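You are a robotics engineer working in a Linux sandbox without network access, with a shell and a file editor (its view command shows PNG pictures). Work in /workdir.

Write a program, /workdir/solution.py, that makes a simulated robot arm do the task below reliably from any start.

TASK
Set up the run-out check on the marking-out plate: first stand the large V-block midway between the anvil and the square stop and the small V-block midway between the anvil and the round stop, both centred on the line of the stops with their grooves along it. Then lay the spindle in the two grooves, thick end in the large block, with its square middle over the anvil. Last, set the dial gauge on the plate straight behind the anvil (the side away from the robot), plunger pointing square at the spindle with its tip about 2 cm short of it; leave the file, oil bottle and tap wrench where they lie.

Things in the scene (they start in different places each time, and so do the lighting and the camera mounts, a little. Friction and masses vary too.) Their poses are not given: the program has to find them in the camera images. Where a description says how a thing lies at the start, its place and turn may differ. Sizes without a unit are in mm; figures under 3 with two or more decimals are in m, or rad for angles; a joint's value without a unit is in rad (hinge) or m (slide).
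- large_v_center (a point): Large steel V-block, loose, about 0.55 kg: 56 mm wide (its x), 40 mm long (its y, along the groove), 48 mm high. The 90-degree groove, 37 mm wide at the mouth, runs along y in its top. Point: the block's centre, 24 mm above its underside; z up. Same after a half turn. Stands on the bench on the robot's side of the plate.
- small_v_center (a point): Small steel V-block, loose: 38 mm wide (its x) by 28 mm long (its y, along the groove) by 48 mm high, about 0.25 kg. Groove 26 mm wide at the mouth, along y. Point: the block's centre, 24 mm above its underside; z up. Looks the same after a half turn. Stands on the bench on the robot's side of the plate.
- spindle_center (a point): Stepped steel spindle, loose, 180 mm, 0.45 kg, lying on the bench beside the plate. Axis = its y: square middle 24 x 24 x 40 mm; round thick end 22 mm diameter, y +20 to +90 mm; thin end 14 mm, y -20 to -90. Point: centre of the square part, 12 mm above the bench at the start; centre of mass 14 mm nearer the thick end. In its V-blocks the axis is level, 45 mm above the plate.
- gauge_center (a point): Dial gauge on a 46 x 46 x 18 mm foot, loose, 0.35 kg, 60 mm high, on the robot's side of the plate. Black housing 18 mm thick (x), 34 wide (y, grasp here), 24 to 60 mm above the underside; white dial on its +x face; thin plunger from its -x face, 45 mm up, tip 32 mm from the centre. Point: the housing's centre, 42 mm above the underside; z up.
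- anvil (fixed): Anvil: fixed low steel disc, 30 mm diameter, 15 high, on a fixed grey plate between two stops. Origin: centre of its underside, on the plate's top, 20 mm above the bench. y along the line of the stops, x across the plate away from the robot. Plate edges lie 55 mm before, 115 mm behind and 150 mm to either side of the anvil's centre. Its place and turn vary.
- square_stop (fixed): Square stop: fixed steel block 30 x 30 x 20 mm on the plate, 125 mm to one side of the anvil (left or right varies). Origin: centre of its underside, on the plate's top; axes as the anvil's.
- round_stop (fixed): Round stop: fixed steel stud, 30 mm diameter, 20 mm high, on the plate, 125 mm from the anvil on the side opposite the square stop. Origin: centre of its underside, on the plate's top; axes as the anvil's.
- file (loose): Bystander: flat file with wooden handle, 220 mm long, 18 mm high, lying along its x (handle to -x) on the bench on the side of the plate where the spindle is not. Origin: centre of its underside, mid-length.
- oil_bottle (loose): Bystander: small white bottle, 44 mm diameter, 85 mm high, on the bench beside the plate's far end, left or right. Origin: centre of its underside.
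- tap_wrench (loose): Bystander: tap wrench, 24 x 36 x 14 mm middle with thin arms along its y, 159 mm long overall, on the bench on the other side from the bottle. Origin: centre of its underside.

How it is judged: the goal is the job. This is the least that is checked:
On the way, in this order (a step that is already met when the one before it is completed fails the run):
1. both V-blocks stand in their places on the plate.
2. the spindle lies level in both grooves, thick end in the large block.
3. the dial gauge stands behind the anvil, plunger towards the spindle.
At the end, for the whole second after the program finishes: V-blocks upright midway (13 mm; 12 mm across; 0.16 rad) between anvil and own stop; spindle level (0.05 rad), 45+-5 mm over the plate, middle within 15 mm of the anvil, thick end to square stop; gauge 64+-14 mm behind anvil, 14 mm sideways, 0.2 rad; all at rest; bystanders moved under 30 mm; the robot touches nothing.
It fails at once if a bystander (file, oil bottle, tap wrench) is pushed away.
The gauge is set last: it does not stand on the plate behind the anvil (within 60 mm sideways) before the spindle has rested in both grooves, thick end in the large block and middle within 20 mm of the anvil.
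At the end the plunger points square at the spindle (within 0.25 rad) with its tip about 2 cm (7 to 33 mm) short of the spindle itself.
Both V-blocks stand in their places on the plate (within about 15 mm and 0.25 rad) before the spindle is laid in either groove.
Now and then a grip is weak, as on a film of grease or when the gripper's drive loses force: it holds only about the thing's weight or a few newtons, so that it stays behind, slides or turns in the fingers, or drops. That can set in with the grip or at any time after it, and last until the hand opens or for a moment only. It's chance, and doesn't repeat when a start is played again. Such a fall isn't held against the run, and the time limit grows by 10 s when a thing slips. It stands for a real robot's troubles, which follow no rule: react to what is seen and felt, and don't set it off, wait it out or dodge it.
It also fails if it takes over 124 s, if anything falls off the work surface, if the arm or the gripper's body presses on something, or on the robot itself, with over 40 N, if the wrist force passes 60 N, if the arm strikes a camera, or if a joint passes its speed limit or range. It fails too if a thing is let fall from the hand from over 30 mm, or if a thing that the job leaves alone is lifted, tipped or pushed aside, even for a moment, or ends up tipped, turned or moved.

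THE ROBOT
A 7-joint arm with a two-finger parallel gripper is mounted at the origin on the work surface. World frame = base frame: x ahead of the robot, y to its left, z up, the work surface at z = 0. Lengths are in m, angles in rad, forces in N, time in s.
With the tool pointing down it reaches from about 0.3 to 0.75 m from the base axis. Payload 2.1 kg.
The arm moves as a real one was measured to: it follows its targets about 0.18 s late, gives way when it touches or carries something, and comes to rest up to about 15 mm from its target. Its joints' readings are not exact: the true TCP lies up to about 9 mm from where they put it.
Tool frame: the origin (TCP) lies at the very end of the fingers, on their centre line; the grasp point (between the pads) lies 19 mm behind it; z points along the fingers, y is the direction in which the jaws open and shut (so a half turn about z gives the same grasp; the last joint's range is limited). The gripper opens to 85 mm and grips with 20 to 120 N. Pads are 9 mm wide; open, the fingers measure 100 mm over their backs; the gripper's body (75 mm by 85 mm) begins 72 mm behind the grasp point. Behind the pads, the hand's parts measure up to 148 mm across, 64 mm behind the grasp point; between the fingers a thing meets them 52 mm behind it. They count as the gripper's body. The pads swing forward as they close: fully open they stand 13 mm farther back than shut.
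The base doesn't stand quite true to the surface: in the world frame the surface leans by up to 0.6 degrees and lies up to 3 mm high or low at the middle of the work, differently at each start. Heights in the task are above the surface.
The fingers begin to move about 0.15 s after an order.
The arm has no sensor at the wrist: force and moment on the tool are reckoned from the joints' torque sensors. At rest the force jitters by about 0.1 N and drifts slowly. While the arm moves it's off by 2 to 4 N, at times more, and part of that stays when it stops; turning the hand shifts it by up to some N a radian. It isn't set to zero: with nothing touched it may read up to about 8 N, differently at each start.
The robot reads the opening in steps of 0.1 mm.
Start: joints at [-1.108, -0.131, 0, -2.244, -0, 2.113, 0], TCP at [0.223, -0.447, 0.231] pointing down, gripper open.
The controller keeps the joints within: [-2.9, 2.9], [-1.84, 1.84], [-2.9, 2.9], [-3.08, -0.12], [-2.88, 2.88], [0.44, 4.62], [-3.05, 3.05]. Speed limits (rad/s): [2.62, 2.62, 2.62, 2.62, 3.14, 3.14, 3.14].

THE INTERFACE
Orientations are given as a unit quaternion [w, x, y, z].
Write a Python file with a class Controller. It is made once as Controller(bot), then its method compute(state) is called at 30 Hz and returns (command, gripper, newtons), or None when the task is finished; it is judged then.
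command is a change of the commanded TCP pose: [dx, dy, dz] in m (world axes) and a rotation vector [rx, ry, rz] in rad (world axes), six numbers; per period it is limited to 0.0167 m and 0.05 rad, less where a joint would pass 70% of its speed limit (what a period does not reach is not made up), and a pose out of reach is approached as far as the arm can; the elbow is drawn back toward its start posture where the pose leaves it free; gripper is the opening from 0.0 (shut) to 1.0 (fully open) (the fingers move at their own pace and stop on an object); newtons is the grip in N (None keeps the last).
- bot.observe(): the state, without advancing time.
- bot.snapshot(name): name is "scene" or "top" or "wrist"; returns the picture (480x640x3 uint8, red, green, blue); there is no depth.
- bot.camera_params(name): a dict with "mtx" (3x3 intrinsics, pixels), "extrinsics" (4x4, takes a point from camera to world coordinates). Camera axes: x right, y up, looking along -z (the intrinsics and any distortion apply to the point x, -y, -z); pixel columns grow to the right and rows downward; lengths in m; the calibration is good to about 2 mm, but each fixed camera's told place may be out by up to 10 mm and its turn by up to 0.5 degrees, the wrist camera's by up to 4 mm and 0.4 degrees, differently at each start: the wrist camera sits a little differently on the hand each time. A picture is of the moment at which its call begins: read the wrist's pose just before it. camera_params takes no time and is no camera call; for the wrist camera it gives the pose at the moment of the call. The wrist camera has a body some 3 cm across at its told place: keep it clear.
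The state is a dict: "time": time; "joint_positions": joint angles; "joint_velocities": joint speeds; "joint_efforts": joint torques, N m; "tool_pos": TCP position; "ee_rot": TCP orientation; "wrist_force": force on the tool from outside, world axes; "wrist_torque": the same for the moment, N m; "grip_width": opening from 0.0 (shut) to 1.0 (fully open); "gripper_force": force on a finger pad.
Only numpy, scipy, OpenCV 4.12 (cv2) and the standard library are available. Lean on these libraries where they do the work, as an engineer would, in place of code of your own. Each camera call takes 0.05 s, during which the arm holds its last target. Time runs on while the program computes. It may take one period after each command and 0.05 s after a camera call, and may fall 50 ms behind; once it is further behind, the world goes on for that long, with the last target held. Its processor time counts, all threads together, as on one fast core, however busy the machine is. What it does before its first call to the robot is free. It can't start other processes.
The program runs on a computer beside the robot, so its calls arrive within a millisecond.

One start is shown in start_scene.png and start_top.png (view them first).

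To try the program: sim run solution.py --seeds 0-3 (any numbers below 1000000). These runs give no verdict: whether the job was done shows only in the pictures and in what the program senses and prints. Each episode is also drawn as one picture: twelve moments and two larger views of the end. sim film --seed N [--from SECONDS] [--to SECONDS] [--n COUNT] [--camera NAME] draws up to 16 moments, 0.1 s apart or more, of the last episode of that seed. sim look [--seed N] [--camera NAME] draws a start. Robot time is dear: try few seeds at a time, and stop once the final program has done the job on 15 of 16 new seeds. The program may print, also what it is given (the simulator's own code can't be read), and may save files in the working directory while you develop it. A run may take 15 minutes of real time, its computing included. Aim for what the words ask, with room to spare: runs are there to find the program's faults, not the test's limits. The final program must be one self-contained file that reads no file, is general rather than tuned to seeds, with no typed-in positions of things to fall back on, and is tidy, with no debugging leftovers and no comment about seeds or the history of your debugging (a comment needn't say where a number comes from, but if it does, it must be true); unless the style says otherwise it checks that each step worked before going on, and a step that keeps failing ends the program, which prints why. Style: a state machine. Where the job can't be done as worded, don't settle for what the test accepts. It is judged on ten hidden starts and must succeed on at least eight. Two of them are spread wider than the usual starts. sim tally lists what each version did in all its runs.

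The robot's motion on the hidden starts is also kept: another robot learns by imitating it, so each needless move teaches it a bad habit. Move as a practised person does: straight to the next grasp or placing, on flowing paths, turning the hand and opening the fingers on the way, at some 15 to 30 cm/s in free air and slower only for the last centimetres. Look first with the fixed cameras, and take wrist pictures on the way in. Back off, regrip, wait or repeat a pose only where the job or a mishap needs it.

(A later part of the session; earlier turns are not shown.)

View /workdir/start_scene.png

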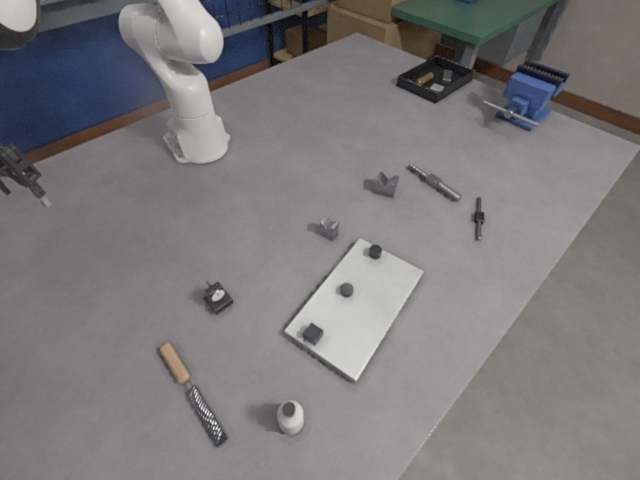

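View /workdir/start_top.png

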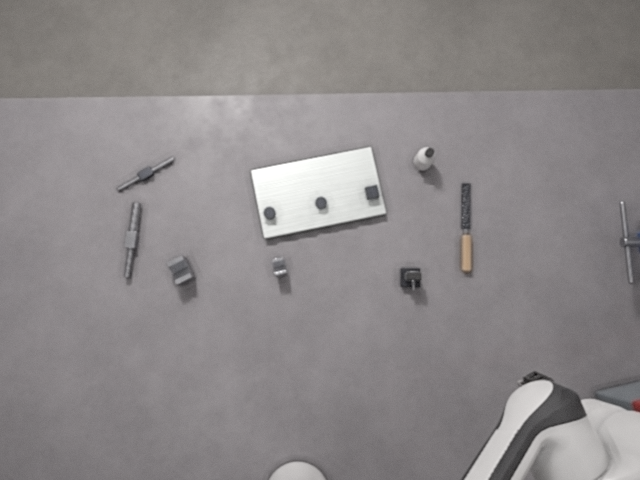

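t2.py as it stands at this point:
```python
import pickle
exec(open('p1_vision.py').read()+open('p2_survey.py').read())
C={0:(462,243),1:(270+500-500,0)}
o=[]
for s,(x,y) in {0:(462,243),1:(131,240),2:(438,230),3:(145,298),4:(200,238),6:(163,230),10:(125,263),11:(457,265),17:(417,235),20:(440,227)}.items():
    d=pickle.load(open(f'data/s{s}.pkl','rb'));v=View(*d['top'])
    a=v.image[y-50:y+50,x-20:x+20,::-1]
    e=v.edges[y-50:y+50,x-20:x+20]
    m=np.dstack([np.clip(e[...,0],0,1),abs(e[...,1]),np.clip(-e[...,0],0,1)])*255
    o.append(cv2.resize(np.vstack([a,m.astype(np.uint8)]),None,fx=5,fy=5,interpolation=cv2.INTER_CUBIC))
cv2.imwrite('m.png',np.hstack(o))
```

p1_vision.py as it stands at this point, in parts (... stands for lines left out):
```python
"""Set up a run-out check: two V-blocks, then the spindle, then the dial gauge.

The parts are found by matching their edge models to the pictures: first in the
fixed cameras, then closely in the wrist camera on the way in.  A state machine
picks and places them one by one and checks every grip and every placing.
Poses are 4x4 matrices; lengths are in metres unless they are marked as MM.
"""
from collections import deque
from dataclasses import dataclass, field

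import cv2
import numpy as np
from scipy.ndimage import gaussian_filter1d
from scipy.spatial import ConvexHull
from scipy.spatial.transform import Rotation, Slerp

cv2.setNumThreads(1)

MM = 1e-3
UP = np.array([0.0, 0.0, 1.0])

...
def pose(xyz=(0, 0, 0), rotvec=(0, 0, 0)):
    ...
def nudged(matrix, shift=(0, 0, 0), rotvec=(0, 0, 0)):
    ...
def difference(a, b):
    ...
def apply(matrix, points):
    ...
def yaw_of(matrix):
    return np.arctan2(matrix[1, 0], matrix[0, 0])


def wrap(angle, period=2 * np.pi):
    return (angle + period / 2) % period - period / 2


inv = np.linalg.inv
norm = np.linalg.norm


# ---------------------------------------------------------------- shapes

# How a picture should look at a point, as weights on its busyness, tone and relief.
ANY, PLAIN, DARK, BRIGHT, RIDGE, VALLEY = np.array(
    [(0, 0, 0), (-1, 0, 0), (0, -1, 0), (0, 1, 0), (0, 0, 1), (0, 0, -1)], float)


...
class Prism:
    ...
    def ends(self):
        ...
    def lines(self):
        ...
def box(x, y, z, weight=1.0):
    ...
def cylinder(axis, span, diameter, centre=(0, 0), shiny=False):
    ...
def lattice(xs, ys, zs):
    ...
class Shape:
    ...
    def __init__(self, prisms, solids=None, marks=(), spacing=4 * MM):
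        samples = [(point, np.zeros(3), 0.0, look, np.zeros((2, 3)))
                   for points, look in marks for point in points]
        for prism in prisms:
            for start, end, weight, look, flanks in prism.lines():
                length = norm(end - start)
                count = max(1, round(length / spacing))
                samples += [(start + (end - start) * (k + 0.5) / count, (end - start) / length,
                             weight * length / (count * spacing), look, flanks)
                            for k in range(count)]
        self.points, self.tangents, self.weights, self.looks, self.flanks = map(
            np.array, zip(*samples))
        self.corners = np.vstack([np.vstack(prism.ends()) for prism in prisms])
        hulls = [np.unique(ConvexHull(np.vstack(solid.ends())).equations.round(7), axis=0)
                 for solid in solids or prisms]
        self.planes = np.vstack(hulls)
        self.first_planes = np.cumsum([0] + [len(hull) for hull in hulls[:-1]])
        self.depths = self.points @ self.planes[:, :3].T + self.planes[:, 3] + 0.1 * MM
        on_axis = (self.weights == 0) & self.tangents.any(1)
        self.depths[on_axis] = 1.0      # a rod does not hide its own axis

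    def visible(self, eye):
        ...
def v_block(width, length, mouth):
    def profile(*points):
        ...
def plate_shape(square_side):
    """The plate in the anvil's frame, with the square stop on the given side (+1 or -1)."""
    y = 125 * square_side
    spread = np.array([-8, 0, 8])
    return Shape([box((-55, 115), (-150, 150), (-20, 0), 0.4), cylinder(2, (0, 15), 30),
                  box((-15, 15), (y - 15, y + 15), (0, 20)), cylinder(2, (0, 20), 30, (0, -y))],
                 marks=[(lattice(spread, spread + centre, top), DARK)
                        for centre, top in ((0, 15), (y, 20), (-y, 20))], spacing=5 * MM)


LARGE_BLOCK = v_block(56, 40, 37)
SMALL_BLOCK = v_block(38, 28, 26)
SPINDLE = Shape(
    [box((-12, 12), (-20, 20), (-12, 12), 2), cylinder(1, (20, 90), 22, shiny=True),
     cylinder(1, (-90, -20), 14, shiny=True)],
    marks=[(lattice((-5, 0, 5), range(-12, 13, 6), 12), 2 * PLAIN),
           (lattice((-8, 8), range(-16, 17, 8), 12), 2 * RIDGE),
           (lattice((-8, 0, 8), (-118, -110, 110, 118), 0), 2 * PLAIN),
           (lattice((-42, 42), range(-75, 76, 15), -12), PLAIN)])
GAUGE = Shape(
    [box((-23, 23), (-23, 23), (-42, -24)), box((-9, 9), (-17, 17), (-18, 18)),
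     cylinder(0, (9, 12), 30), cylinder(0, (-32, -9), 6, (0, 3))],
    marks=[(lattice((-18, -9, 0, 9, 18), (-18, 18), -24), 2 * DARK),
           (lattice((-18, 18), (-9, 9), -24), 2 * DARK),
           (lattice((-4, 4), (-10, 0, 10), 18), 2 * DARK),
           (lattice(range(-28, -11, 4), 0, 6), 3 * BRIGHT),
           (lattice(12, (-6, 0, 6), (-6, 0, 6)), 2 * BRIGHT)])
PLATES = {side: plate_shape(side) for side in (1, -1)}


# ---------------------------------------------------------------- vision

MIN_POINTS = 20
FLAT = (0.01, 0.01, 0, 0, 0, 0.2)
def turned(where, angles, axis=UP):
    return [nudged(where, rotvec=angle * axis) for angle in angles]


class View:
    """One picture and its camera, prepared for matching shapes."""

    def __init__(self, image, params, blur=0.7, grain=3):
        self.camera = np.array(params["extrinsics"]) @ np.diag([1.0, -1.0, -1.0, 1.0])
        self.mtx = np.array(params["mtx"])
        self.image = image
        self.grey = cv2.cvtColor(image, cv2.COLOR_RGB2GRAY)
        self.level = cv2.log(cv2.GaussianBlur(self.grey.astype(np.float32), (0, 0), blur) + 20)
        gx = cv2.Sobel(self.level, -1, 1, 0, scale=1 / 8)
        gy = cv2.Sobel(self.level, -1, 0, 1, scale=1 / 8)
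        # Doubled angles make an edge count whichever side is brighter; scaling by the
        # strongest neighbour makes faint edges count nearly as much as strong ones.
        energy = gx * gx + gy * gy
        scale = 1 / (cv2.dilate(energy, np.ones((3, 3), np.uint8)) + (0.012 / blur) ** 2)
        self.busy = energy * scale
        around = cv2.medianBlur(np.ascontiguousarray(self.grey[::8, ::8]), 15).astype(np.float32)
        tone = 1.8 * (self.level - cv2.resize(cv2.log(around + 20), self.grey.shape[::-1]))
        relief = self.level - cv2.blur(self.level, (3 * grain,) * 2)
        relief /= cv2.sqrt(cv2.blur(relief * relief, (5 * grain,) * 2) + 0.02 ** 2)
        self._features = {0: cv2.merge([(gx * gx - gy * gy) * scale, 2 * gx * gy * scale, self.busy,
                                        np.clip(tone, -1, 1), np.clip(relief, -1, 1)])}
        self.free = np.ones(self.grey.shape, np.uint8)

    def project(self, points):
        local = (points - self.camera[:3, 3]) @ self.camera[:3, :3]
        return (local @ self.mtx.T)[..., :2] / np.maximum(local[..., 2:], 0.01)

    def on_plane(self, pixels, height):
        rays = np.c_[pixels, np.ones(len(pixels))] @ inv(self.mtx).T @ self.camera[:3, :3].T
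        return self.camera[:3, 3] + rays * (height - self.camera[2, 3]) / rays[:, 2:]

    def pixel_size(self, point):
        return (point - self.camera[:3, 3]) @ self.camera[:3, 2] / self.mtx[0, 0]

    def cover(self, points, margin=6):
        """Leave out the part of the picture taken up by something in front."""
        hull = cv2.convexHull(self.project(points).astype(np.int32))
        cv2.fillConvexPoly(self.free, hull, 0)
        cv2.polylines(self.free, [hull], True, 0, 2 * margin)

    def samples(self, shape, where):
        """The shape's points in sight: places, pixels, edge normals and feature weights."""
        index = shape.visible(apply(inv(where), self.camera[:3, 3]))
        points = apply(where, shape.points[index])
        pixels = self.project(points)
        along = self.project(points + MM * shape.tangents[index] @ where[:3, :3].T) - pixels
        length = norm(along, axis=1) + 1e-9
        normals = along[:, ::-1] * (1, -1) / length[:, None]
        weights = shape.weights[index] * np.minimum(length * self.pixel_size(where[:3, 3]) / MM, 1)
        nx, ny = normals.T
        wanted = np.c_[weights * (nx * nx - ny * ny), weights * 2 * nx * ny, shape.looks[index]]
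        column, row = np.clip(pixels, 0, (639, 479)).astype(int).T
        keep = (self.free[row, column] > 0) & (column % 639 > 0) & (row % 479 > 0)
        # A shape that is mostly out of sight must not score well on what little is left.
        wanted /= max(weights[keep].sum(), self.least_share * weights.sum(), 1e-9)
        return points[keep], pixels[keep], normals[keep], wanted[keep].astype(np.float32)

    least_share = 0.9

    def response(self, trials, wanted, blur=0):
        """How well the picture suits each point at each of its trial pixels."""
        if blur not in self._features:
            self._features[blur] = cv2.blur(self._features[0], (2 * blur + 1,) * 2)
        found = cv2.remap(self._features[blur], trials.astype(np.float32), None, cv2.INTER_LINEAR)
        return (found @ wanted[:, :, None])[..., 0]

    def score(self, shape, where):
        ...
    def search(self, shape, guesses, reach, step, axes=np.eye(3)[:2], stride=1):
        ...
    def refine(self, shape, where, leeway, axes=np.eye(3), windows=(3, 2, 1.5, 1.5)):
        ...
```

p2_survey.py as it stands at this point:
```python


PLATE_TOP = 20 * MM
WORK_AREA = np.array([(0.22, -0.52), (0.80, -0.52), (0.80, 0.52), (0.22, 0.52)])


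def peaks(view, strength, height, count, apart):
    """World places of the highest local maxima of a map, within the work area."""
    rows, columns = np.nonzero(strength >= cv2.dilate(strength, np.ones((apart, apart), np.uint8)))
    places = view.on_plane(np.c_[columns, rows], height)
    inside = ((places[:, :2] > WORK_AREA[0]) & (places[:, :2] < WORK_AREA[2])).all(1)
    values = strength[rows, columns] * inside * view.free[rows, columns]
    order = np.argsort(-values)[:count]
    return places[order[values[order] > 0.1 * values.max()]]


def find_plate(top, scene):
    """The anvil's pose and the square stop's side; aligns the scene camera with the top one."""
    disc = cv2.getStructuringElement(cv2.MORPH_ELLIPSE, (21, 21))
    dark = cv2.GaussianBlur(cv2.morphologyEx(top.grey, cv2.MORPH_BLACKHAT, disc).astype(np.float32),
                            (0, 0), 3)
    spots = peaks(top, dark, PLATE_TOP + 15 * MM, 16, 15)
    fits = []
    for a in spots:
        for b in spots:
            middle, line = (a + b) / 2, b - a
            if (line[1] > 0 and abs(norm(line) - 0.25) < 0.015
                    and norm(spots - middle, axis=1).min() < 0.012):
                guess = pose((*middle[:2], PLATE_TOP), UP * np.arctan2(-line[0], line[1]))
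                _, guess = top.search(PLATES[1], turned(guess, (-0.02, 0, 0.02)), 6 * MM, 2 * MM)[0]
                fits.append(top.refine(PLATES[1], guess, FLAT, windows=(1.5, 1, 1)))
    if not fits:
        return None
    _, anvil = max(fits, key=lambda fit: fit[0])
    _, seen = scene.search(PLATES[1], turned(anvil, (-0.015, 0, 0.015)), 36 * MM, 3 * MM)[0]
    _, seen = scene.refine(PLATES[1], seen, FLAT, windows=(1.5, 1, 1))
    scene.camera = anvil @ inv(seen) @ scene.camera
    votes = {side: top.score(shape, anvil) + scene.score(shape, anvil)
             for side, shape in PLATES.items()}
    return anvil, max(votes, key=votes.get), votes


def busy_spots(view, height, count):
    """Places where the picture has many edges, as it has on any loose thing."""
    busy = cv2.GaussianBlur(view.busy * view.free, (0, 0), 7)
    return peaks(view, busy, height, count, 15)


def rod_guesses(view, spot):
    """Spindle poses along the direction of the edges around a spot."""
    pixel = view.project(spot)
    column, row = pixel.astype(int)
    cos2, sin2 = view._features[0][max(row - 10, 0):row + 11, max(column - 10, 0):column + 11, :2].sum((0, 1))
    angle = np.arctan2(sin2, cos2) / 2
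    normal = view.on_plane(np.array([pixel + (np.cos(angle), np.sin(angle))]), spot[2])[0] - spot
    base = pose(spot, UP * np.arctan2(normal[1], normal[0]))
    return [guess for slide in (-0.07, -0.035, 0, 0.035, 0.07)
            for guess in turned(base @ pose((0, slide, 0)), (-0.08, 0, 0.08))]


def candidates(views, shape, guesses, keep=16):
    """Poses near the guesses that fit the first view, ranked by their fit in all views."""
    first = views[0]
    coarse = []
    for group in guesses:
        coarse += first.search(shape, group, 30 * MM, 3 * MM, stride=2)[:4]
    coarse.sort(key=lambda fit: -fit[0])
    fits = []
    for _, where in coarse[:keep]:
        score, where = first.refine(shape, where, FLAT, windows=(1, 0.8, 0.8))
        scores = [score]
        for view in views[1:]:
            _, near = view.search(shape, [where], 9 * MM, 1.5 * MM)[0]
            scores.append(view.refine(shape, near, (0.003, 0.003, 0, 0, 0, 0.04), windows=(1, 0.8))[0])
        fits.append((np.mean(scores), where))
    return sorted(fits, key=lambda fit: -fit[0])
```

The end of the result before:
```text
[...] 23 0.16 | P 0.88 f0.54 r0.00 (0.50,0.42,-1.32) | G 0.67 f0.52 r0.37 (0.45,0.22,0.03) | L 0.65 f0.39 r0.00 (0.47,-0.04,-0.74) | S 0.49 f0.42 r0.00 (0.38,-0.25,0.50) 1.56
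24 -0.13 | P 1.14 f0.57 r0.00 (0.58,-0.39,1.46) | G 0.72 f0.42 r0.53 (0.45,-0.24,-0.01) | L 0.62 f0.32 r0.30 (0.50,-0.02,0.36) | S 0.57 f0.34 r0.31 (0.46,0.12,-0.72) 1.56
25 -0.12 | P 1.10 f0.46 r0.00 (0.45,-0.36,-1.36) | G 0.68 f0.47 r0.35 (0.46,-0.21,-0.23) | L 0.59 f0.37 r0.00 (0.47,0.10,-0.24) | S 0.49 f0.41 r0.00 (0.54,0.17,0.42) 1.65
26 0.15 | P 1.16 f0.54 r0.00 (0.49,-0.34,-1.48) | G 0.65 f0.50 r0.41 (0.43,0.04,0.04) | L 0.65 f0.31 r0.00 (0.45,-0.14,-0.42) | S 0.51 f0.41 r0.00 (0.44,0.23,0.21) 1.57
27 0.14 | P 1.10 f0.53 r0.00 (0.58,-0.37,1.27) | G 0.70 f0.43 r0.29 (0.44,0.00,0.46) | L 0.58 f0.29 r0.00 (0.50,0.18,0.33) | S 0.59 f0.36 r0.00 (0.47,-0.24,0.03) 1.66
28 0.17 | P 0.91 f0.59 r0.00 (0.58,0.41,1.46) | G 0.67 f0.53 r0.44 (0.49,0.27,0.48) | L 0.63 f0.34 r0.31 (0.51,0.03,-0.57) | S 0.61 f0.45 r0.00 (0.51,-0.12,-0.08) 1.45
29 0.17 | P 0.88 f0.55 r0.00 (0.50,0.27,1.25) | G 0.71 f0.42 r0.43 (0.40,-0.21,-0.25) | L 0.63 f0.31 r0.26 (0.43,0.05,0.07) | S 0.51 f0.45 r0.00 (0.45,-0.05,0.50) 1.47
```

```bash
cd /workdir; python3 - <<'E'
s=open('p1_vision.py').read()
s=s.replace("from scipy.ndimage import gaussian_filter1d\n","").replace("import Rotation, Slerp","import Rotation")
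s=s.replace("from collections import deque\nfrom dataclasses import dataclass, field\n","import copy\nimport itertools\nfrom collections import deque\nfrom dataclasses import dataclass\n")
s=s.replace("inv = np.linalg.inv\nnorm = np.linalg.norm\n\n\n","").replace("MM = 1e-3\n","inv, norm = np.linalg.inv, np.linalg.norm\n\nMM = 1e-3\n")
s=s.replace('''        self.planes = np.vstack(hulls)
        self.first_planes = np.cumsum([0] + [len(hull) for hull in hulls[:-1]])
        self.depths = self.points @ self.planes[:, :3].T + self.planes[:, 3] + 0.1 * MM
''','''        self.planes = np.vstack(hulls)
        self.first_planes = np.cumsum([0] + [len(hull) for hull in hulls[:-1]])
        self.depths = self.points @ self.planes[:, :3].T + self.planes[:, 3] + 0.1 * MM
''')
s=s.replace("PLATES = {side","""BOTTLE = Shape([cylinder(2, (0, 58), 44), cylinder(2, (68, 85), 20)],
               marks=[(lattice((-4, 0, 4), (-4, 0, 4), 85), 3 * DARK)])
PLATES = {side""")
s=s.replace("    least_share = 0.9\n\n","").replace("blur=0.7, grain=3):\n","blur=0.7, grain=3, least_share=0.9):\n        self.least_share = least_share\n")
s=s.replace("import copy\n","")
s=s.replace('''    def response(self''','''    def share_in_sight(self, points):
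        column, row = np.clip(self.project(points), 0, (639, 479)).astype(int).T
        return np.mean((self.free[row, column] > 0) & (column % 639 > 0) & (row % 479 > 0))

    def edge_normal(self, point):
        """The level direction across the prevailing edges around a point."""
        pixel = self.project(point)
        cos2, sin2 = (cv2.getRectSubPix(channel, (21, 21), tuple(pixel)).sum()
                      for channel in self._directions)
        angle = np.arctan2(sin2, cos2) / 2
        return self.on_plane(np.array([pixel + (np.cos(angle), np.sin(angle))]), point[2])[0] - point

    def response(self''')
s=s.replace('''        self._features = {0: cv2.merge([(gx * gx - gy * gy) * scale, 2 * gx * gy * scale, self.busy,
                                        np.clip(tone, -1, 1), np.clip(relief, -1, 1)])}''','''        self._directions = (gx * gx - gy * gy) * scale, 2 * gx * gy * scale
        self._features = {0: cv2.merge([*self._directions, self.busy,
                                        np.clip(tone, -1, 1), np.clip(relief, -1, 1)])}''')
s=s.replace('''        column, row = np.clip(pixels, 0, (639, 479)).astype(int).T
        keep = (self.free[row, column] > 0) & (column % 639 > 0) & (row % 479 > 0)
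''','''        keep = self.in_sight(points)
''').replace("def share_in_sight","def in_sight").replace("return np.mean((self.free[row, column] > 0) & (column % 639 > 0) & (row % 479 > 0))","return (self.free[row, column] > 0) & (column % 639 > 0) & (row % 479 > 0)")
s=s.replace("        self.image = image\n","")
open('p1_vision.py','w').write(s)
E
cat > p2_survey.py <<'E'


def best(fits):
    return max(fits, key=lambda fit: fit[0])


def thick_end_vote(view, where):
    """Positive if the spindle's +y end looks the thicker one.

    Both ends are shaded alike, so their cross profiles agree when each is
    scaled by its true radius.
    """
    across = np.cross((0, 1, 0), apply(inv(where), view.camera[:3, 3]))
    across *= MM / norm(across)

    def profile(end, radius):
        line = lattice(0, end * np.arange(28, 84, 2), 0)
        line = line[view.in_sight(apply(where, line))]
        if len(line) < 8:
            return None
        points = apply(where, line + np.linspace(-1.15, 1.15, 25)[:, None, None] * radius * across)
        return cv2.remap(view.level, view.project(points).astype(np.float32), None,
                         cv2.INTER_LINEAR).mean(1)

    profiles = [profile(1, 11), profile(-1, 7), profile(1, 7), profile(-1, 11)]
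    if any(one is None for one in profiles):
        return 0.0
    agreement = np.corrcoef(profiles)
    return agreement[0, 1] - agreement[2, 3]


# ---------------------------------------------------------------- the first look

PLATE_TOP = 20 * MM
WORK_AREA = np.array([(0.22, -0.56), (0.82, 0.56)])


def peaks(view, strength, height, count):
    """World places of the highest local maxima of a map, within the work area."""
    rows, columns = np.nonzero(strength >= cv2.dilate(strength, np.ones((15, 15), np.uint8)))
    places = view.on_plane(np.c_[columns, rows], height)
    inside = ((places[:, :2] > WORK_AREA[0]) & (places[:, :2] < WORK_AREA[1])).all(1)
    values = strength[rows, columns] * inside * view.free[rows, columns]
    order = np.argsort(-values)[:count]
    return places[order[values[order] > 0.1 * values.max()]]


def busy_spots(view, height, count):
    """Places where the picture has many edges, as it has on any loose thing."""
    middle = view.on_plane(np.array([(320, 240)]), height)[0]
    spread = 17 * MM / view.pixel_size(middle)
    return peaks(view, cv2.GaussianBlur(view.busy * view.free, (0, 0), spread), height, count)


def find_plate(top, scene):
    """The anvil's pose and the square stop's side; aligns the scene camera with the top one."""
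    disc = cv2.getStructuringElement(cv2.MORPH_ELLIPSE, (21, 21))
    dark = cv2.morphologyEx(top.grey, cv2.MORPH_BLACKHAT, disc).astype(np.float32)
    spots = peaks(top, cv2.GaussianBlur(dark, (0, 0), 3), PLATE_TOP + 15 * MM, 24)
    fits = []
    for a, b in itertools.permutations(spots, 2):
        middle, line = (a + b) / 2, b - a
        if (line[1] > 0 and abs(norm(line) - 250 * MM) < 15 * MM
                and norm(spots - middle, axis=1).min() < 12 * MM):
            guess = pose((*middle[:2], PLATE_TOP), UP * np.arctan2(-line[0], line[1]))
            _, guess = top.search(PLATES[1], turned(guess, (-0.02, 0, 0.02)), 6 * MM, 2 * MM)[0]
            fits.append(top.refine(PLATES[1], guess, FLAT, windows=(1.5, 1, 1)))
    if not fits:
        return None, None
    _, anvil = best(fits)
    _, seen = scene.search(PLATES[1], turned(anvil, (-0.015, 0, 0.015)), 36 * MM, 3 * MM)[0]
    _, seen = scene.refine(PLATES[1], seen, FLAT, windows=(1.5, 1, 1))
    scene.camera = anvil @ inv(seen) @ scene.camera
    return anvil, max(PLATES, key=lambda side: sum(
        view.score(PLATES[side], anvil) for view in (top, scene)))


def rod_guesses(view, spot):
    """Spindle poses along the direction of the edges around a spot."""
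    normal = view.edge_normal(spot)
    base = pose(spot, UP * np.arctan2(normal[1], normal[0]))
    return [guess for slide in (-50 * MM, 0, 50 * MM)
            for guess in turned(base @ pose((0, slide, 0)), (-0.08, 0, 0.08))]


def candidates(top, scene, shape, guesses):
    """Poses near the groups of guesses that fit the top view, scored in both views."""
    coarse = [fit for group in guesses
              for fit in top.search(shape, group, 30 * MM, 3 * MM, stride=2)[:4]]
    fits = []
    for _, where in sorted(coarse, key=lambda fit: -fit[0])[:16]:
        score, where = top.refine(shape, where, FLAT, windows=(1, 0.8, 0.8))
        _, near = scene.search(shape, [where], 9 * MM, 1.5 * MM)[0]
        second, _ = scene.refine(shape, near, (3 * MM, 3 * MM, 0, 0, 0, 0.04), windows=(1, 0.8))
        fits.append(((score + second) / 2, where))
    return fits


def best_apart(choices):
    """One fit from each list: the best set in which no two things share a place."""
    def total(fits):
        clashes = sum(norm((a - b)[:2, 3]) < 42 * MM
                      for (_, a), (_, b) in itertools.combinations(fits, 2))
        return sum(score for score, _ in fits) - clashes
    return max(itertools.product(*choices), key=total)
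E
cat > p3_arm.py <<'E'


# ---------------------------------------------------------------- the arm

PERIOD = 1 / 30
FULL_OPENING = 85 * MM
POINTING_DOWN = pose(rotvec=(np.pi, 0, 0))
FREE_SPEED, CARRY_SPEED, NEAR_SPEED, TOUCH_SPEED = 0.28, 0.24, 0.12, 0.03
TURN_SPEED = 1.15


def to_vector(tool):
    """A tool pose as place, tilt and yaw; the yaw is counted as the last joint counts it."""
    w, _, _, z = Rotation.from_matrix((tool @ POINTING_DOWN)[:3, :3]).as_quat(scalar_first=True)
    bearing = np.arctan2(tool[1, 3], tool[0, 3])
    yaw = bearing + wrap(2 * np.arctan2(z, w) - bearing)
    tilt = difference(pose(rotvec=-yaw * UP) @ tool, POINTING_DOWN)[3:5]
    return np.r_[tool[:3, 3], tilt, yaw]


def to_pose(vector):
    return pose(vector[:3], vector[5] * UP) @ pose(rotvec=(*vector[3:5], 0)) @ POINTING_DOWN


def at_height(tool, height):
    return nudged(tool, UP * (height - tool[2, 3]))


def finger_hulls(opening):
    """Corner points of the two fingers and of the linkage behind them, in the tool frame."""
    half, tip = opening / MM / 2, -13 * (opening / FULL_OPENING) ** 3
    fingers = [np.vstack([lattice((-5, 5), (side * half, side * (half + 8)), tip),
                          lattice((-8, 8), (side * half, side * (half + 20)), tip - 40)])
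               for side in (1, -1)]
    links = [np.vstack([lattice((-12, 20), (side * half, side * (half + 45)), tip - 44),
                        lattice((-19, 20), (side * (half - 8), side * 74), tip - 62),
                        lattice((-19, 20), (0, side * 74), -90)]) for side in (1, -1)]
    return fingers + links


class Arm:
    """Follows a lead point smoothly, and trims away the arm's own sag and stiction."""
    LAG = 0.22
    SMOOTHING = np.hanning(13)[1:-1] / np.hanning(13).sum()
    TRIM_LIMIT = np.r_[[25 * MM] * 3, [0.15] * 3]

    def __init__(self, state):
        self.time = state["time"]
        self.lifts = deque(maxlen=18)
        self.sense(state)
        self.commanded = self.tool
        self.trim = np.zeros(6)
        self.trimming = True
        self.opening = FULL_OPENING
        self.halt()

    def sense(self, state):
        self.dt = np.clip(state["time"] - self.time, PERIOD, 2 * PERIOD)
        self.time = state["time"]
        self.tool = pose(state["tool_pos"],
                         Rotation.from_quat(state["ee_rot"], scalar_first=True).as_rotvec())
        self.width = state["grip_width"] * FULL_OPENING
        self.squeeze = state["gripper_force"]
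        self.lifts.append(state["wrist_force"][2])

    def push_from_below(self):
        """How much the upward force on the hand has just grown."""
        return self.lifts[-1] - np.median(list(self.lifts)[:12])

    def halt(self):
        """Stay where the hand is now."""
        self.lead = to_vector(self.tool)
        self.trail = deque([self.lead] * len(self.SMOOTHING), maxlen=len(self.SMOOTHING))
        self.history = deque([(self.time, *self.lead)], maxlen=12)

    def head_for(self, goal, speed):
        """Move the lead point one period towards a pose; true once it is there."""
        gap = to_vector(goal) - self.lead
        needed = max(norm(gap[:3]) / speed, norm(gap[3:]) / TURN_SPEED, self.dt)
        self.lead = self.lead + gap * self.dt / needed
        return needed <= self.dt

    def command(self):
        self.trail.append(self.lead)
        wanted = self.SMOOTHING @ np.array(self.trail)
        self.history.append((self.time, *wanted))
        times, *columns = np.array(self.history).T
        due = np.array([np.interp(self.time - self.LAG, times, column) for column in columns])
        error = difference(to_pose(due), self.tool) * self.trimming
        self.trim = np.clip(self.trim + 2.5 * self.dt * error, -self.TRIM_LIMIT, self.TRIM_LIMIT)
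        target = nudged(to_pose(wanted), *np.split(self.trim + 0.4 * error, 2))
        step = difference(target, self.commanded)
        step /= max(1, norm(step[:3]) / 0.016, norm(step[3:]) / 0.048)
        self.commanded = nudged(self.commanded, step[:3], step[3:])
        return step
E
cat > p4_task.py <<'E'


# ---------------------------------------------------------------- the parts

GRIP_FORCE = 80.0
HALF_TURN = pose(rotvec=np.pi * UP)
JAWS_ACROSS_X = pose(rotvec=np.pi / 2 * UP) @ POINTING_DOWN


@dataclass(eq=False)
class Part:
    name: str
    shape: Shape
    rest: float             # height of its origin above what it stands on
    grasp: np.ndarray       # the tool's pose in the part's frame
    width: float            # between the jaws
    good_fit: float         # the least score that counts as seeing it
    reversible: bool = False
    where: np.ndarray = None
    seen_closely: bool = False
    placed: bool = False
    tries: int = 0

    def corners(self, where=None):
        return apply(self.where if where is None else where, self.shape.corners)


def footprint(points):
    return cv2.convexHull(points[:, :2].astype(np.float32))


def overlap(a, b, margin):
    """Whether two sets of points come within a margin of each other, seen from above."""
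    ring = margin * np.array([(1, 0, 0), (0, 1, 0), (-1, 0, 0), (0, -1, 0)])
    grown = (a[:, None] + ring).reshape(-1, 3)
    return cv2.intersectConvexConvex(footprint(grown / MM), footprint(b / MM))[0] > 0


def strain(tool):
    """Zero for a pose well within the last joint's range, growing fast outside it."""
    twist = to_vector(tool)[5] - np.arctan2(tool[1, 3], tool[0, 3])
    return 50 * max(abs(twist) - 2.6, 0)


class GiveUp(Exception):
    pass


# ---------------------------------------------------------------- the state machine

class Controller:
    """Each state is a generator that yields once a period and returns the next state.

    survey -> choose -> reach -> grip -> carry -> set_down -> release -> choose ... -> finish
    A part that is missed, lost or badly placed leads through recover back to choose.
    """
    MAX_TRIES = 5

    def __init__(self, bot):
        self.bot = bot
        self.large = Part("large V-block", LARGE_BLOCK, 24 * MM,
                          pose((0, 0, -11 * MM)) @ JAWS_ACROSS_X, 56 * MM, 0.42, reversible=True)
        self.small = Part("small V-block", SMALL_BLOCK, 24 * MM,
                          pose((0, 0, -10 * MM)) @ JAWS_ACROSS_X, 38 * MM, 0.42, reversible=True)
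        self.spindle = Part("spindle", SPINDLE, 12 * MM,
                            pose((0, 12 * MM, -6 * MM)) @ JAWS_ACROSS_X, 24 * MM, 0.55)
        self.gauge = Part("dial gauge", GAUGE, 42 * MM,
                          pose((0, 0, -14 * MM)) @ POINTING_DOWN, 34 * MM, 0.45)
        self.parts = [self.large, self.small, self.spindle, self.gauge]
        self.arm = None
        self.anvil = self.square_side = self.bottle = None
        self.plate_seen_closely = False
        self.thick_end_lead = 0.0
        self.part = None        # the part being moved
        self.grasp = None       # the tool's pose in that part's frame
        self.spin = None        # which way round a reversible part is put down
        self.last_picture = -np.inf
        self.state = self.survey()

    def compute(self, state):
        if self.arm is None:
            self.arm = Arm(state)
        self.arm.sense(state)
        while True:
            try:
                next(self.state)
                return self.arm.command(), self.arm.opening / FULL_OPENING, GRIP_FORCE
            except StopIteration as ended:
                if ended.value is None:
                    return None
                self.state = ended.value()
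            except GiveUp as reason:
                print(f"Giving up: {reason}.")
                return None

    # ------------------------------------------------------------ where things belong

    def place_of(self, part):
        """The pose in which the job wants a part."""
        side = self.square_side
        if part is self.gauge:
            return self.anvil @ pose((64 * MM, 0, part.rest))
        if part is self.spindle:
            thick, thin = (apply(inv(self.anvil), block.where[:3, 3])
                           for block in (self.large, self.small))
            return self.anvil @ pose(((thick[0] + thin[0]) / 2, 0, 45 * MM),
                                     UP * np.arctan2(thin[0] - thick[0], thick[1] - thin[1]))
        return self.anvil @ pose((0, (side if part is self.large else -side) * 62.5 * MM, part.rest))

    def in_place(self, part):
        place = self.place_of(part)
        offset = inv(place) @ part.where
        turn = wrap(yaw_of(offset), np.pi if part.reversible else 2 * np.pi)
        lean = np.arcsin(abs(offset[2, 1])) if part is self.spindle else np.arccos(min(offset[2, 2], 1))
        return (abs(offset[:3, 3]).max() < 8 * MM and abs(turn) < 0.1 and lean < 0.12)

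    def put_pose(self):
        """The tool pose that puts the held part in its place."""
        return self.place_of(self.part) @ self.spin @ self.grasp

    def plan_grasp(self):
        """Choose the way round to take and put the part that turns the hand least."""
        part, now = self.part, self.arm.lead[5]

        def effort(option):
            grasp, spin = option
            take, put = part.where @ grasp, self.place_of(part) @ spin @ grasp
            first, second = to_vector(take)[5], to_vector(put)[5]
            return abs(first - now) + abs(second - first) + strain(take) + strain(put)

        spins = [np.eye(4), HALF_TURN] if part.reversible else [np.eye(4)]
        self.grasp, self.spin = min(
            itertools.product([part.grasp, part.grasp @ HALF_TURN], spins), key=effort)

    def obstacles(self):
        """Corner points of everything that stands in the way of the hand."""
        return [apply(self.anvil, PLATES[self.square_side].corners), apply(self.bottle, BOTTLE.corners),
                *(part.corners() for part in self.parts if part is not self.part)]

    def clear_height(self, start, goal, load):
        """The tool height at which the load (tool frame) clears everything on the way."""
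        a, b = to_vector(start), to_vector(goal)
        steps = [apply(to_pose(a + (b - a) * share), load) for share in np.linspace(0, 1, 5)]
        swept = [np.vstack(pair) for pair in zip(steps, steps[1:])]
        top = max([PLATE_TOP] + [points[:, 2].max() for points in self.obstacles()
                                 if any(overlap(points, piece, 22 * MM) for piece in swept)])
        hang = max(tool[2, 3] - apply(tool, load)[:, 2].min() for tool in (start, goal))
        return top + hang + 20 * MM

    # ------------------------------------------------------------ looking

    def fixed_view(self, name):
        return View(self.bot.snapshot(name), self.bot.camera_params(name))

    def wrist_view(self):
        """A wrist picture with the fingers left out; brings the arm's readings up to date."""
        self.arm.sense(self.bot.observe())
        params = self.bot.camera_params("wrist")
        view = View(self.bot.snapshot("wrist"), params, blur=1.2, grain=11, least_share=0.5)
        for hull in finger_hulls(self.arm.width):
            view.cover(apply(self.arm.tool, hull), 2)
        self.last_picture = self.arm.time
        return view

    def picture_due(self, interval):
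        return self.arm.time - self.last_picture > interval

    def in_wrist_frame(self, point):
        """Whether the wrist camera has a point well inside its picture, ahead of the fingers."""
        params = self.bot.camera_params("wrist")
        local = apply(inv(params["extrinsics"]), point) * (1, -1, -1)
        column, row = (params["mtx"] @ local)[:2] / local[2]
        return 100 < column < 540 and 80 < row < (370 if 190 < column < 350 else 290)

    def settle_thick_end(self, views, where):
        """Turn a spindle pose the way round that all pictures so far speak for."""
        if self.spindle.where is not None and where[:3, 1] @ self.spindle.where[:3, 1] < 0:
            where = where @ HALF_TURN
        for view in views:
            _, near = view.search(SPINDLE, [where], 8 * MM, MM)[0] if len(views) > 1 else (0, where)
            self.thick_end_lead += (thick_end_vote(view, near) + view.score(SPINDLE, near)
                                    - view.score(SPINDLE, near @ HALF_TURN))
        if self.thick_end_lead < 0:
            self.thick_end_lead, where = -self.thick_end_lead, where @ HALF_TURN
        return where

    def sight_part(self, view):
        """Update the pose of the part to be picked; true if it was seen."""
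        part = self.part
        if part.seen_closely:
            fits = view.search(part.shape, [part.where], 6 * MM, 1.5 * MM)
        else:
            quarters = {self.spindle: (0, 2), self.gauge: (0, 1, 2, 3)}.get(part, (0, 1))
            slack = np.arange(-2, 3) * (0.04 if part is self.spindle else 0.12)
            angles = [quarter * np.pi / 2 + angle for quarter in quarters for angle in slack]
            fits = view.search(part.shape, turned(part.where, angles), 27 * MM, 3 * MM, stride=2)
        score, where = best(view.refine(part.shape, guess, (10 * MM, 10 * MM, 4 * MM, 0, 0, 0.1))
                            for _, guess in fits[:3])
        self.note("part", view, part.shape, where, score)
        if score < part.good_fit:
            return False
        if part is self.spindle:
            where = self.settle_thick_end([view], where)
        if not any(other.seen_closely for other in self.parts) and not self.plate_seen_closely:
            self.shift_survey((where - part.where)[:3, 3])
        part.where, part.seen_closely = where, True
        return True

    def shift_survey(self, shift):
        """Carry the fixed cameras' error, once measured on one part, over to everything."""
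        self.anvil, self.bottle = nudged(self.anvil, shift), nudged(self.bottle, shift)
        for part in self.parts:
            part.where = nudged(part.where, shift)

    def sight_plate(self, view):
        """Update the plate's pose, and with it that of the parts placed on it."""
        shape = PLATES[self.square_side]
        posts = [apply(self.anvil, lattice((-20, 20), (y - 20, y + 20), 18)) for y in (-125, 0, 125)]
        if not any(view.in_sight(post).all() for post in posts):
            return
        where = self.anvil
        if self.plate_seen_closely:
            _, where = view.search(shape, [where], 6 * MM, 1.5 * MM)[0]
        else:
            _, where = view.search(shape, turned(where, (-0.02, 0, 0.02)), 20 * MM, 2.5 * MM)[0]
        score, where = view.refine(shape, where, (5 * MM, 5 * MM, 3 * MM, 0, 0, 0.02))
        self.note("plate", view, shape, where, score)
        if score > 0.4:
            for part in self.parts:
                if part.placed:
                    part.where = where @ inv(self.anvil) @ part.where
            self.anvil, self.plate_seen_closely = where, True

    def sight_load(self, view):
        """Update how the part sits in the fingers; false if it is not seen there."""
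        part, tool = self.part, self.arm.tool
        axes = tool[:3, :3].T
        expected = tool @ inv(self.grasp)
        _, near = view.search(part.shape, [expected], 4 * MM, MM, axes[:2])[0]
        steady = view.refine(part.shape, near, (2 * MM, 2 * MM, 2 * MM, 0, 0, 0), axes)
        swings = [nudged(tool, rotvec=angle * axes[1]) @ inv(self.grasp)
                  for angle in np.arange(-4, 5) * 0.14]
        _, moved = view.search(part.shape, [nudged(swing, 10 * MM * axes[2]) for swing in swings],
                               21 * MM, 3 * MM, axes[[0, 2]], stride=2)[0]
        slipped = view.refine(part.shape, moved, (5 * MM, 2 * MM, 5 * MM, 0, 0.1, 0), axes)
        score, where = slipped if slipped[0] > steady[0] + 0.12 else steady
        self.note("load", view, part.shape, where, score, steady[0], slipped[0])
        if score < part.good_fit:
            return False
        self.grasp = inv(where) @ tool
        return True

    def note(self, *args):
        pass

    # ------------------------------------------------------------ moving

    def ease_towards(self, goal, top_speed, end_speed):
        """Head for a pose, slowing down as it comes near."""
        gap = norm(goal[:3, 3] - self.arm.lead[:3])
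        return self.arm.head_for(goal, np.clip(4 * gap, end_speed, top_speed))

    def rise_to(self, height):
        """Head straight up; true once the lead point is high enough."""
        return self.arm.lead[2] > height - MM or self.arm.head_for(
            at_height(to_pose(self.arm.lead), height), 0.18)

    def lined_up(self, goal, sideways, turn):
        gap = difference(goal, self.arm.tool)
        return norm(gap[:2]) < sideways and norm(gap[3:]) < turn

    def wait(self, seconds):
        end = self.arm.time + seconds
        while self.arm.time < end:
            yield

    # ------------------------------------------------------------ the states

    def survey(self):
        """Find the plate and the loose things in the fixed cameras."""
        for _ in range(3):
            top, scene = self.fixed_view("top"), self.fixed_view("scene")
            missing = self.read_survey(top, scene)
            yield
            if missing is None:
                return self.choose
        raise GiveUp(f"the fixed cameras do not show the {missing}")

    def read_survey(self, top, scene):
        """Take the poses from the two pictures; returns the name of anything not found."""
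        self.anvil, self.square_side = find_plate(top, scene)
        if self.anvil is None:
            return "plate"
        top.cover(apply(self.anvil, PLATES[self.square_side].corners), 2)
        spots = busy_spots(top, 30 * MM, 20)[:, :2]
        score, where = best(candidates(top, scene, SPINDLE, [
            rod_guesses(top, np.r_[spot, self.spindle.rest]) for spot in spots]))
        if score < self.spindle.good_fit:
            return self.spindle.name
        self.spindle.where = self.settle_thick_end([top, scene], where)
        top.cover(self.spindle.corners(), 1)
        spots = busy_spots(top, 30 * MM, 20)[:, :2]
        standing = [self.large, self.small, self.gauge]
        fits = best_apart([candidates(top, scene, part.shape, [
            turned(pose((*spot, part.rest)), np.arange(0, (1 if part.reversible else 2) * np.pi, 0.225))
            for spot in spots]) for part in standing])
        for part, (score, where) in zip(standing, fits):
            if score < 0.3:
                return part.name
            part.where = where
            top.cover(part.corners(), 1)
        _, self.bottle = best(candidates(top, scene, BOTTLE, [[pose((*spot, 0))] for spot in spots]))
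        return None

    def choose(self):
        """Take up the first part that is not in its place yet."""
        yield from ()
        self.part = next((part for part in self.parts if not part.placed), None)
        if self.part is None:
            return self.finish
        self.part.tries += 1
        if self.part.tries > self.MAX_TRIES:
            raise GiveUp(f"the {self.part.name} is not in its place after {self.MAX_TRIES} tries")
        return self.reach

    def reach(self):
        """Bring the open hand over the part and down around it, looking on the way."""
        arm, part = self.arm, self.part
        self.plan_grasp()
        hand = np.vstack(finger_hulls(FULL_OPENING)[:2])
        height = max(self.clear_height(arm.tool, part.where @ self.grasp, hand) + 13 * MM,
                     part.corners()[:, 2].max() + 45 * MM, 85 * MM)
        while not self.rise_to(height):
            yield
        sightings, descending, deadline = 0, False, arm.time + 9
        while arm.time < deadline:
            if arm.tool[2, 3] > height - 20 * MM:
                arm.opening = min(part.width + 30 * MM, FULL_OPENING)
            goal = part.where @ self.grasp
            entry = part.corners()[:, 2].max() + 4 * MM
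            if (self.picture_due(0.35) and arm.tool[2, 3] > entry and self.lined_up(goal, 0.1, np.pi)
                    and self.in_wrist_frame(part.where[:3, 3]) and self.sight_part(self.wrist_view())):
                sightings += 1
                self.plan_grasp()
                goal = part.where @ self.grasp
            if not descending:
                descending = self.ease_towards(at_height(goal, height), FREE_SPEED, NEAR_SPEED)
            elif sightings and (arm.lead[2] < entry - MM or self.lined_up(goal, 7 * MM, 0.1)):
                self.ease_towards(goal, NEAR_SPEED, 0.05)
                if arm.tool[2, 3] - goal[2, 3] < 3 * MM and self.lined_up(goal, 3 * MM, 0.05):
                    return self.grip
            else:
                self.ease_towards(at_height(goal, entry if sightings else height), NEAR_SPEED, 0.05)
            if descending and arm.push_from_below() > 9:
                break
            yield
        return self.recover

    def grip(self):
        """Close the fingers and check that they have the part between them."""
        arm, part = self.arm, self.part
        arm.opening = 0.0
        deadline, before = arm.time + 1.2, np.inf
        while arm.time < deadline and not (arm.squeeze > 0.3 * GRIP_FORCE and before - arm.width < 0.3 * MM):
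            arm.trimming = arm.squeeze < 1
            before = arm.width
            yield
        arm.trimming = True
        if abs(arm.width - part.width) > 4 * MM:
            return self.recover
        seen = inv(part.where) @ arm.tool
        self.grasp = self.grasp.copy()
        self.grasp[:3, 3] = seen[:3, 3]
        return self.carry

    def holding(self):
        """Feel for the part, and every so often look at it and at the plate."""
        if self.arm.width < self.part.width - 5 * MM:
            return False
        if self.picture_due(0.45):
            view = self.wrist_view()
            if not self.sight_load(view):
                return False
            self.part.where = self.arm.tool @ inv(self.grasp)
            for part in self.parts:
                if part is self.part or part.placed:
                    view.cover(part.corners(), 3)
            self.sight_plate(view)
        return True

    def carry(self):
        """Lift the part just clear of everything on the way and take it over its place."""
        arm = self.arm
        self.last_picture = arm.time
        height = self.clear_height(arm.tool, self.put_pose(), apply(inv(self.grasp), self.part.shape.corners))
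        while not self.rise_to(height):
            if not self.holding():
                return self.recover
            yield
        while not self.ease_towards(at_height(self.put_pose(), height), CARRY_SPEED, 0.1):
            if not self.holding():
                return self.recover
            yield
        return self.set_down

    def set_down(self):
        """Lower the part until it is felt to rest."""
        arm = self.arm
        deadline, lined_up = arm.time + 6, False
        while arm.time < deadline:
            goal = self.put_pose()
            above = arm.tool[2, 3] - goal[2, 3]
            if above > 12 * MM and not self.holding():
                return self.recover
            if arm.push_from_below() > (4 if above < 8 * MM else 8):
                break
            lined_up = lined_up or self.lined_up(goal, 6 * MM, 0.06)
            if lined_up:
                gap = arm.lead[2] - goal[2, 3]
                arm.head_for(nudged(goal, -12 * MM * UP), np.clip(4 * gap, TOUCH_SPEED, NEAR_SPEED))
            else:
                self.ease_towards(nudged(goal, 28 * MM * UP), NEAR_SPEED, 0.05)
            yield
        arm.halt()
        return self.release

    def release(self):
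        """Open the fingers, start to rise, and check how the part stands."""
        arm, part = self.arm, self.part
        part.where = arm.tool @ inv(self.grasp)
        arm.opening, arm.trimming = part.width + 22 * MM, False
        deadline = arm.time + 1
        while arm.width < part.width + 2 * MM and arm.time < deadline:
            yield
        arm.trimming = True
        height = part.corners()[:, 2].max() + 25 * MM
        while not self.rise_to(height):
            yield
        view = self.wrist_view()
        _, near = view.search(part.shape, [part.where], 9 * MM, 1.5 * MM)[0]
        score, where = view.refine(part.shape, near, (5 * MM, 5 * MM, 3 * MM, 0.02, 0.02, 0.05))
        self.note("check", view, part.shape, where, score)
        if score < part.good_fit:
            return self.recover
        part.where = where
        part.placed = self.in_place(part)
        return self.choose

    def recover(self):
        yield
        raise GiveUp("recover")

    def finish(self):
        """Take the hand clear of the finished set-up."""
        height = self.gauge.corners()[:, 2].max() + 50 * MM
        while not self.rise_to(height) or self.arm.tool[2, 3] < height - 8 * MM:
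            yield
        print("The run-out check is set up.")
E
cat > dev_tail.py <<'E'


import pickle as _pk, time as _tm, os as _os
_Base=Controller
class _Bot:
    def __init__(s,b,c): s.b=b; s.c=c
    def observe(s): return s.b.observe()
    def camera_params(s,n): return s.b.camera_params(n)
    def snapshot(s,n):
        p=s.b.camera_params(n); st=s.b.observe(); im=s.b.snapshot(n); s.c.pics.append((n,im,p,st)); return im
class Controller(_Base):
    def __init__(s,bot):
        s.pics=[];s.log=[];s.notes=[];s.ev=[];s.prev=None
        super().__init__(_Bot(bot,s))
    def note(s,kind,view,shape,where,*sc):
        nm=[k for k,v in dict(L=LARGE_BLOCK,S=SMALL_BLOCK,P=SPINDLE,G=GAUGE,p1=PLATES[1],p2=PLATES[-1]).items() if v is shape][0]
        s.notes.append((s.arm.time,kind,len(s.pics)-1,nm,where,sc,s.arm.tool.copy(),s.anvil.copy(),s.thick_end_lead))
    def compute(s,st):
        t=_tm.process_time()
        try: r=super().compute(st)
        except Exception:
            import traceback; traceback.print_exc(); print(traceback.format_exc()); r=None
        nm=s.state.__name__
        if nm!=s.prev: s.ev.append('%s@%.1f'%(nm,st['time'])); s.prev=nm
        s.log.append(dict(st=st,state=nm,lead=s.arm.lead.copy(),trim=s.arm.trim.copy(),cpu=_tm.process_time()-t,push=s.arm.push_from_below(),part=s.part and s.part.name,cmd=r and r[0],opening=s.arm.opening))
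        if r is None:
            print(' '.join(s.ev))
            for p in s.parts:
                if p.where is not None and s.anvil is not None:
                    o=inv(s.anvil)@p.where; print(p.name,p.placed,p.tries,(o[:3,3]*1e3).round(1),round(yaw_of(o),3),end='; ')
            f='/workdir/data/r_%d_%d.pkl'%(_tm.time()*1000,_os.getpid()); _pk.dump((s.log,s.pics,s.notes),open(f,'wb')); print('\n'+f)
        return r
E
cat > go.sh <<'E'
#!/bin/bash
cd /workdir; cat p1_vision.py p2_survey.py p3_arm.py p4_task.py dev_tail.py $2 > dev.py
sim run dev.py --seeds $1 > log.txt; grep -v "data/r_" log.txt | cut -c1-1500
python3 - <<'F'
import re,os
for blk in re.split(r'(?m)^(?=seed \d+:)',open('log.txt').read()):
    m=re.search(r'seed (\d+):.*?(/workdir/data/r_\w+.pkl)',blk,re.S)
    if m: os.rename(m[2],f'data/run{m[1]}.pkl')
F
E
cat > show.py <<'E'
import pickle,sys
exec(open('p1_vision.py').read()+open('p2_survey.py').read()+open('p3_arm.py').read())
np.set_printoptions(precision=1,suppress=True,linewidth=200)
log,pics,notes=pickle.load(open(f'data/run{sys.argv[1]}.pkl','rb'))
mode=sys.argv[2]; t0=float(sys.argv[3]) if len(sys.argv)>3 else 0; t1=float(sys.argv[4]) if len(sys.argv)>4 else 999
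SH=dict(L=LARGE_BLOCK,S=SMALL_BLOCK,P=SPINDLE,G=GAUGE,p1=PLATES[1],p2=PLATES[-1])
if 'n' in mode:
  for t,k,i,nm,w,sc,tool,an,lead in notes:
    if t0<=t<=t1:
        r=inv(tool)@w if k=='load' else w
        print('%.2f'%t,k,i,nm,' '.join('%.2f'%x for x in sc),r[:3,3]*1e3,'yaw %.3f up %.2f'%(yaw_of(w),np.arccos(min(1,w[2,2]))),'tool',tool[:3,3]*1e3,'%.2f'%lead if nm=='P' else '')
if 'l' in mode:
  for a,b in list(zip(log,log[1:]))[::int(sys.argv[5]) if len(sys.argv)>5 else 1]:
    st=b['st']
    if t0<=st['time']<=t1: print('%.2f'%st['time'],b['state'],st['tool_pos']*1e3,'lead',b['lead'][:3]*1e3,'trim',b['trim'][:3]*1e3,'F',st['wrist_force'],'push %.1f w %.1f g %.0f cpu %.0f'%(b['push'],st['grip_width']*85,st['gripper_force'],b['cpu']*1e3))
if 'p' in mode:
  o=[]
  idx=[i for i,p in enumerate(pics) if t0<=p[3]['time']<=t1]
  if len(idx)>20: idx=[idx[int(k)] for k in np.linspace(0,len(idx)-1,20)]
  for i in idx:
    n,im,p,st=pics[i];v=View(im,p);im=cv2.convertScaleAbs(im[...,::-1],alpha=1.3)
    if n=='wrist':
        tool=pose(st['tool_pos'],Rotation.from_quat(st['ee_rot'],scalar_first=True).as_rotvec())
        for h in finger_hulls(st['grip_width']*.085): v.cover(apply(tool,h),2)
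        im[...,0][v.free==0]+=50
    for t,k,j,nm,w,sc,*_ in notes:
        if j==i:
            for q in v.samples(SH[nm],w)[1]: cv2.circle(im,tuple((q+.5).astype(int).tolist()),1,(0,255,0) if k=='plate' else (0,0,255),-1)
    cv2.putText(im,'%d t=%.1f'%(i,st['time']),(5,25),0,.9,(0,255,255),2);o.append(im)
  nc=4 if len(o)>6 else 3
  while len(o)%nc:o.append(o[0]*0)
  m=np.vstack([np.hstack(o[i:i+nc]) for i in range(0,len(o),nc)]);k=min(1,2000/m.shape[1]);cv2.imwrite('m.png',cv2.resize(m,None,fx=k,fy=k,interpolation=cv2.INTER_AREA))
if 'v' in mode:
  T=np.array([l['st']['time'] for l in log]);P=np.array([l['st']['tool_pos'] for l in log]);V=norm(np.diff(P,axis=0),axis=1)/np.diff(T)
  im=np.full((800,1900,3),255,np.uint8);X=(T/T[-1]*1890).astype(int)
  def pl(y,c): cv2.polylines(im,[np.c_[X[:len(y)],y].astype(np.int32)],False,c,1,cv2.LINE_AA)
  for y in range(0,401,100): cv2.line(im,(0,y),(1900,y),(200,200,200))
  pl(400-V*1000,(255,0,0));pl(400-P[:,2]*1000,(0,140,0));pl(700-np.array([l['push'] for l in log])*10,(0,0,255));pl(700-np.array([l['st']['gripper_force'] for l in log])*2,(0,0,0))
  for i in range(1,len(log)):
    if log[i]['state']!=log[i-1]['state']: cv2.line(im,(X[i],0),(X[i],800),(180,180,180));cv2.putText(im,log[i]['state'][:5],(X[i],420+i%3*15),0,.45,(0,0,0))
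  cv2.imwrite('v.png',im)
E
chmod +x go.sh; ./go.sh 0; python3 show.py 0 npv
```

```text
seed 0: ran (7.49 s, 1.52 s of it while the program computed)
  peaks (forces smoothed over 0.04 s; joint_speed as a share of its limit): {'wrist_N': 12.72, 'joint_speed': 0.4}
  printed:
    Giving up: recover.
    survey@0.0 reach@1.7 grip@5.1 carry@5.5 recover@6.2
    large V-block False 1 [-174.1  108.4   12.2] 2.928; small V-block False 0 [-343.3  249.6    4. ] 0.594; spindle False 0 [ -39.  -316.9   -8. ] -1.236; dial gauge False 0 [-257. -176.   22.] 0.38; 
seed 0 drawn, picture: /workdir/pics/film_34_0.png
1 run
3.73 part 2 L 0.90 [514.4  20.7  26.8] yaw 2.759 up 0.00 tool [466.6 -43.3 116.3] 
4.08 part 3 L 0.88 [515.1  20.   27.1] yaw 2.753 up 0.00 tool [503.   10.3  97.1] 
4.46 part 4 L 0.82 [515.2  20.8  28.4] yaw 2.747 up 0.00 tool [515.2  19.5  70.3] 
5.97 load 5 L 0.64 0.64 0.43 [-2.9 -1.3 -8.1] yaw 2.727 up 0.00 tool [518.4  20.9  26.9]
```

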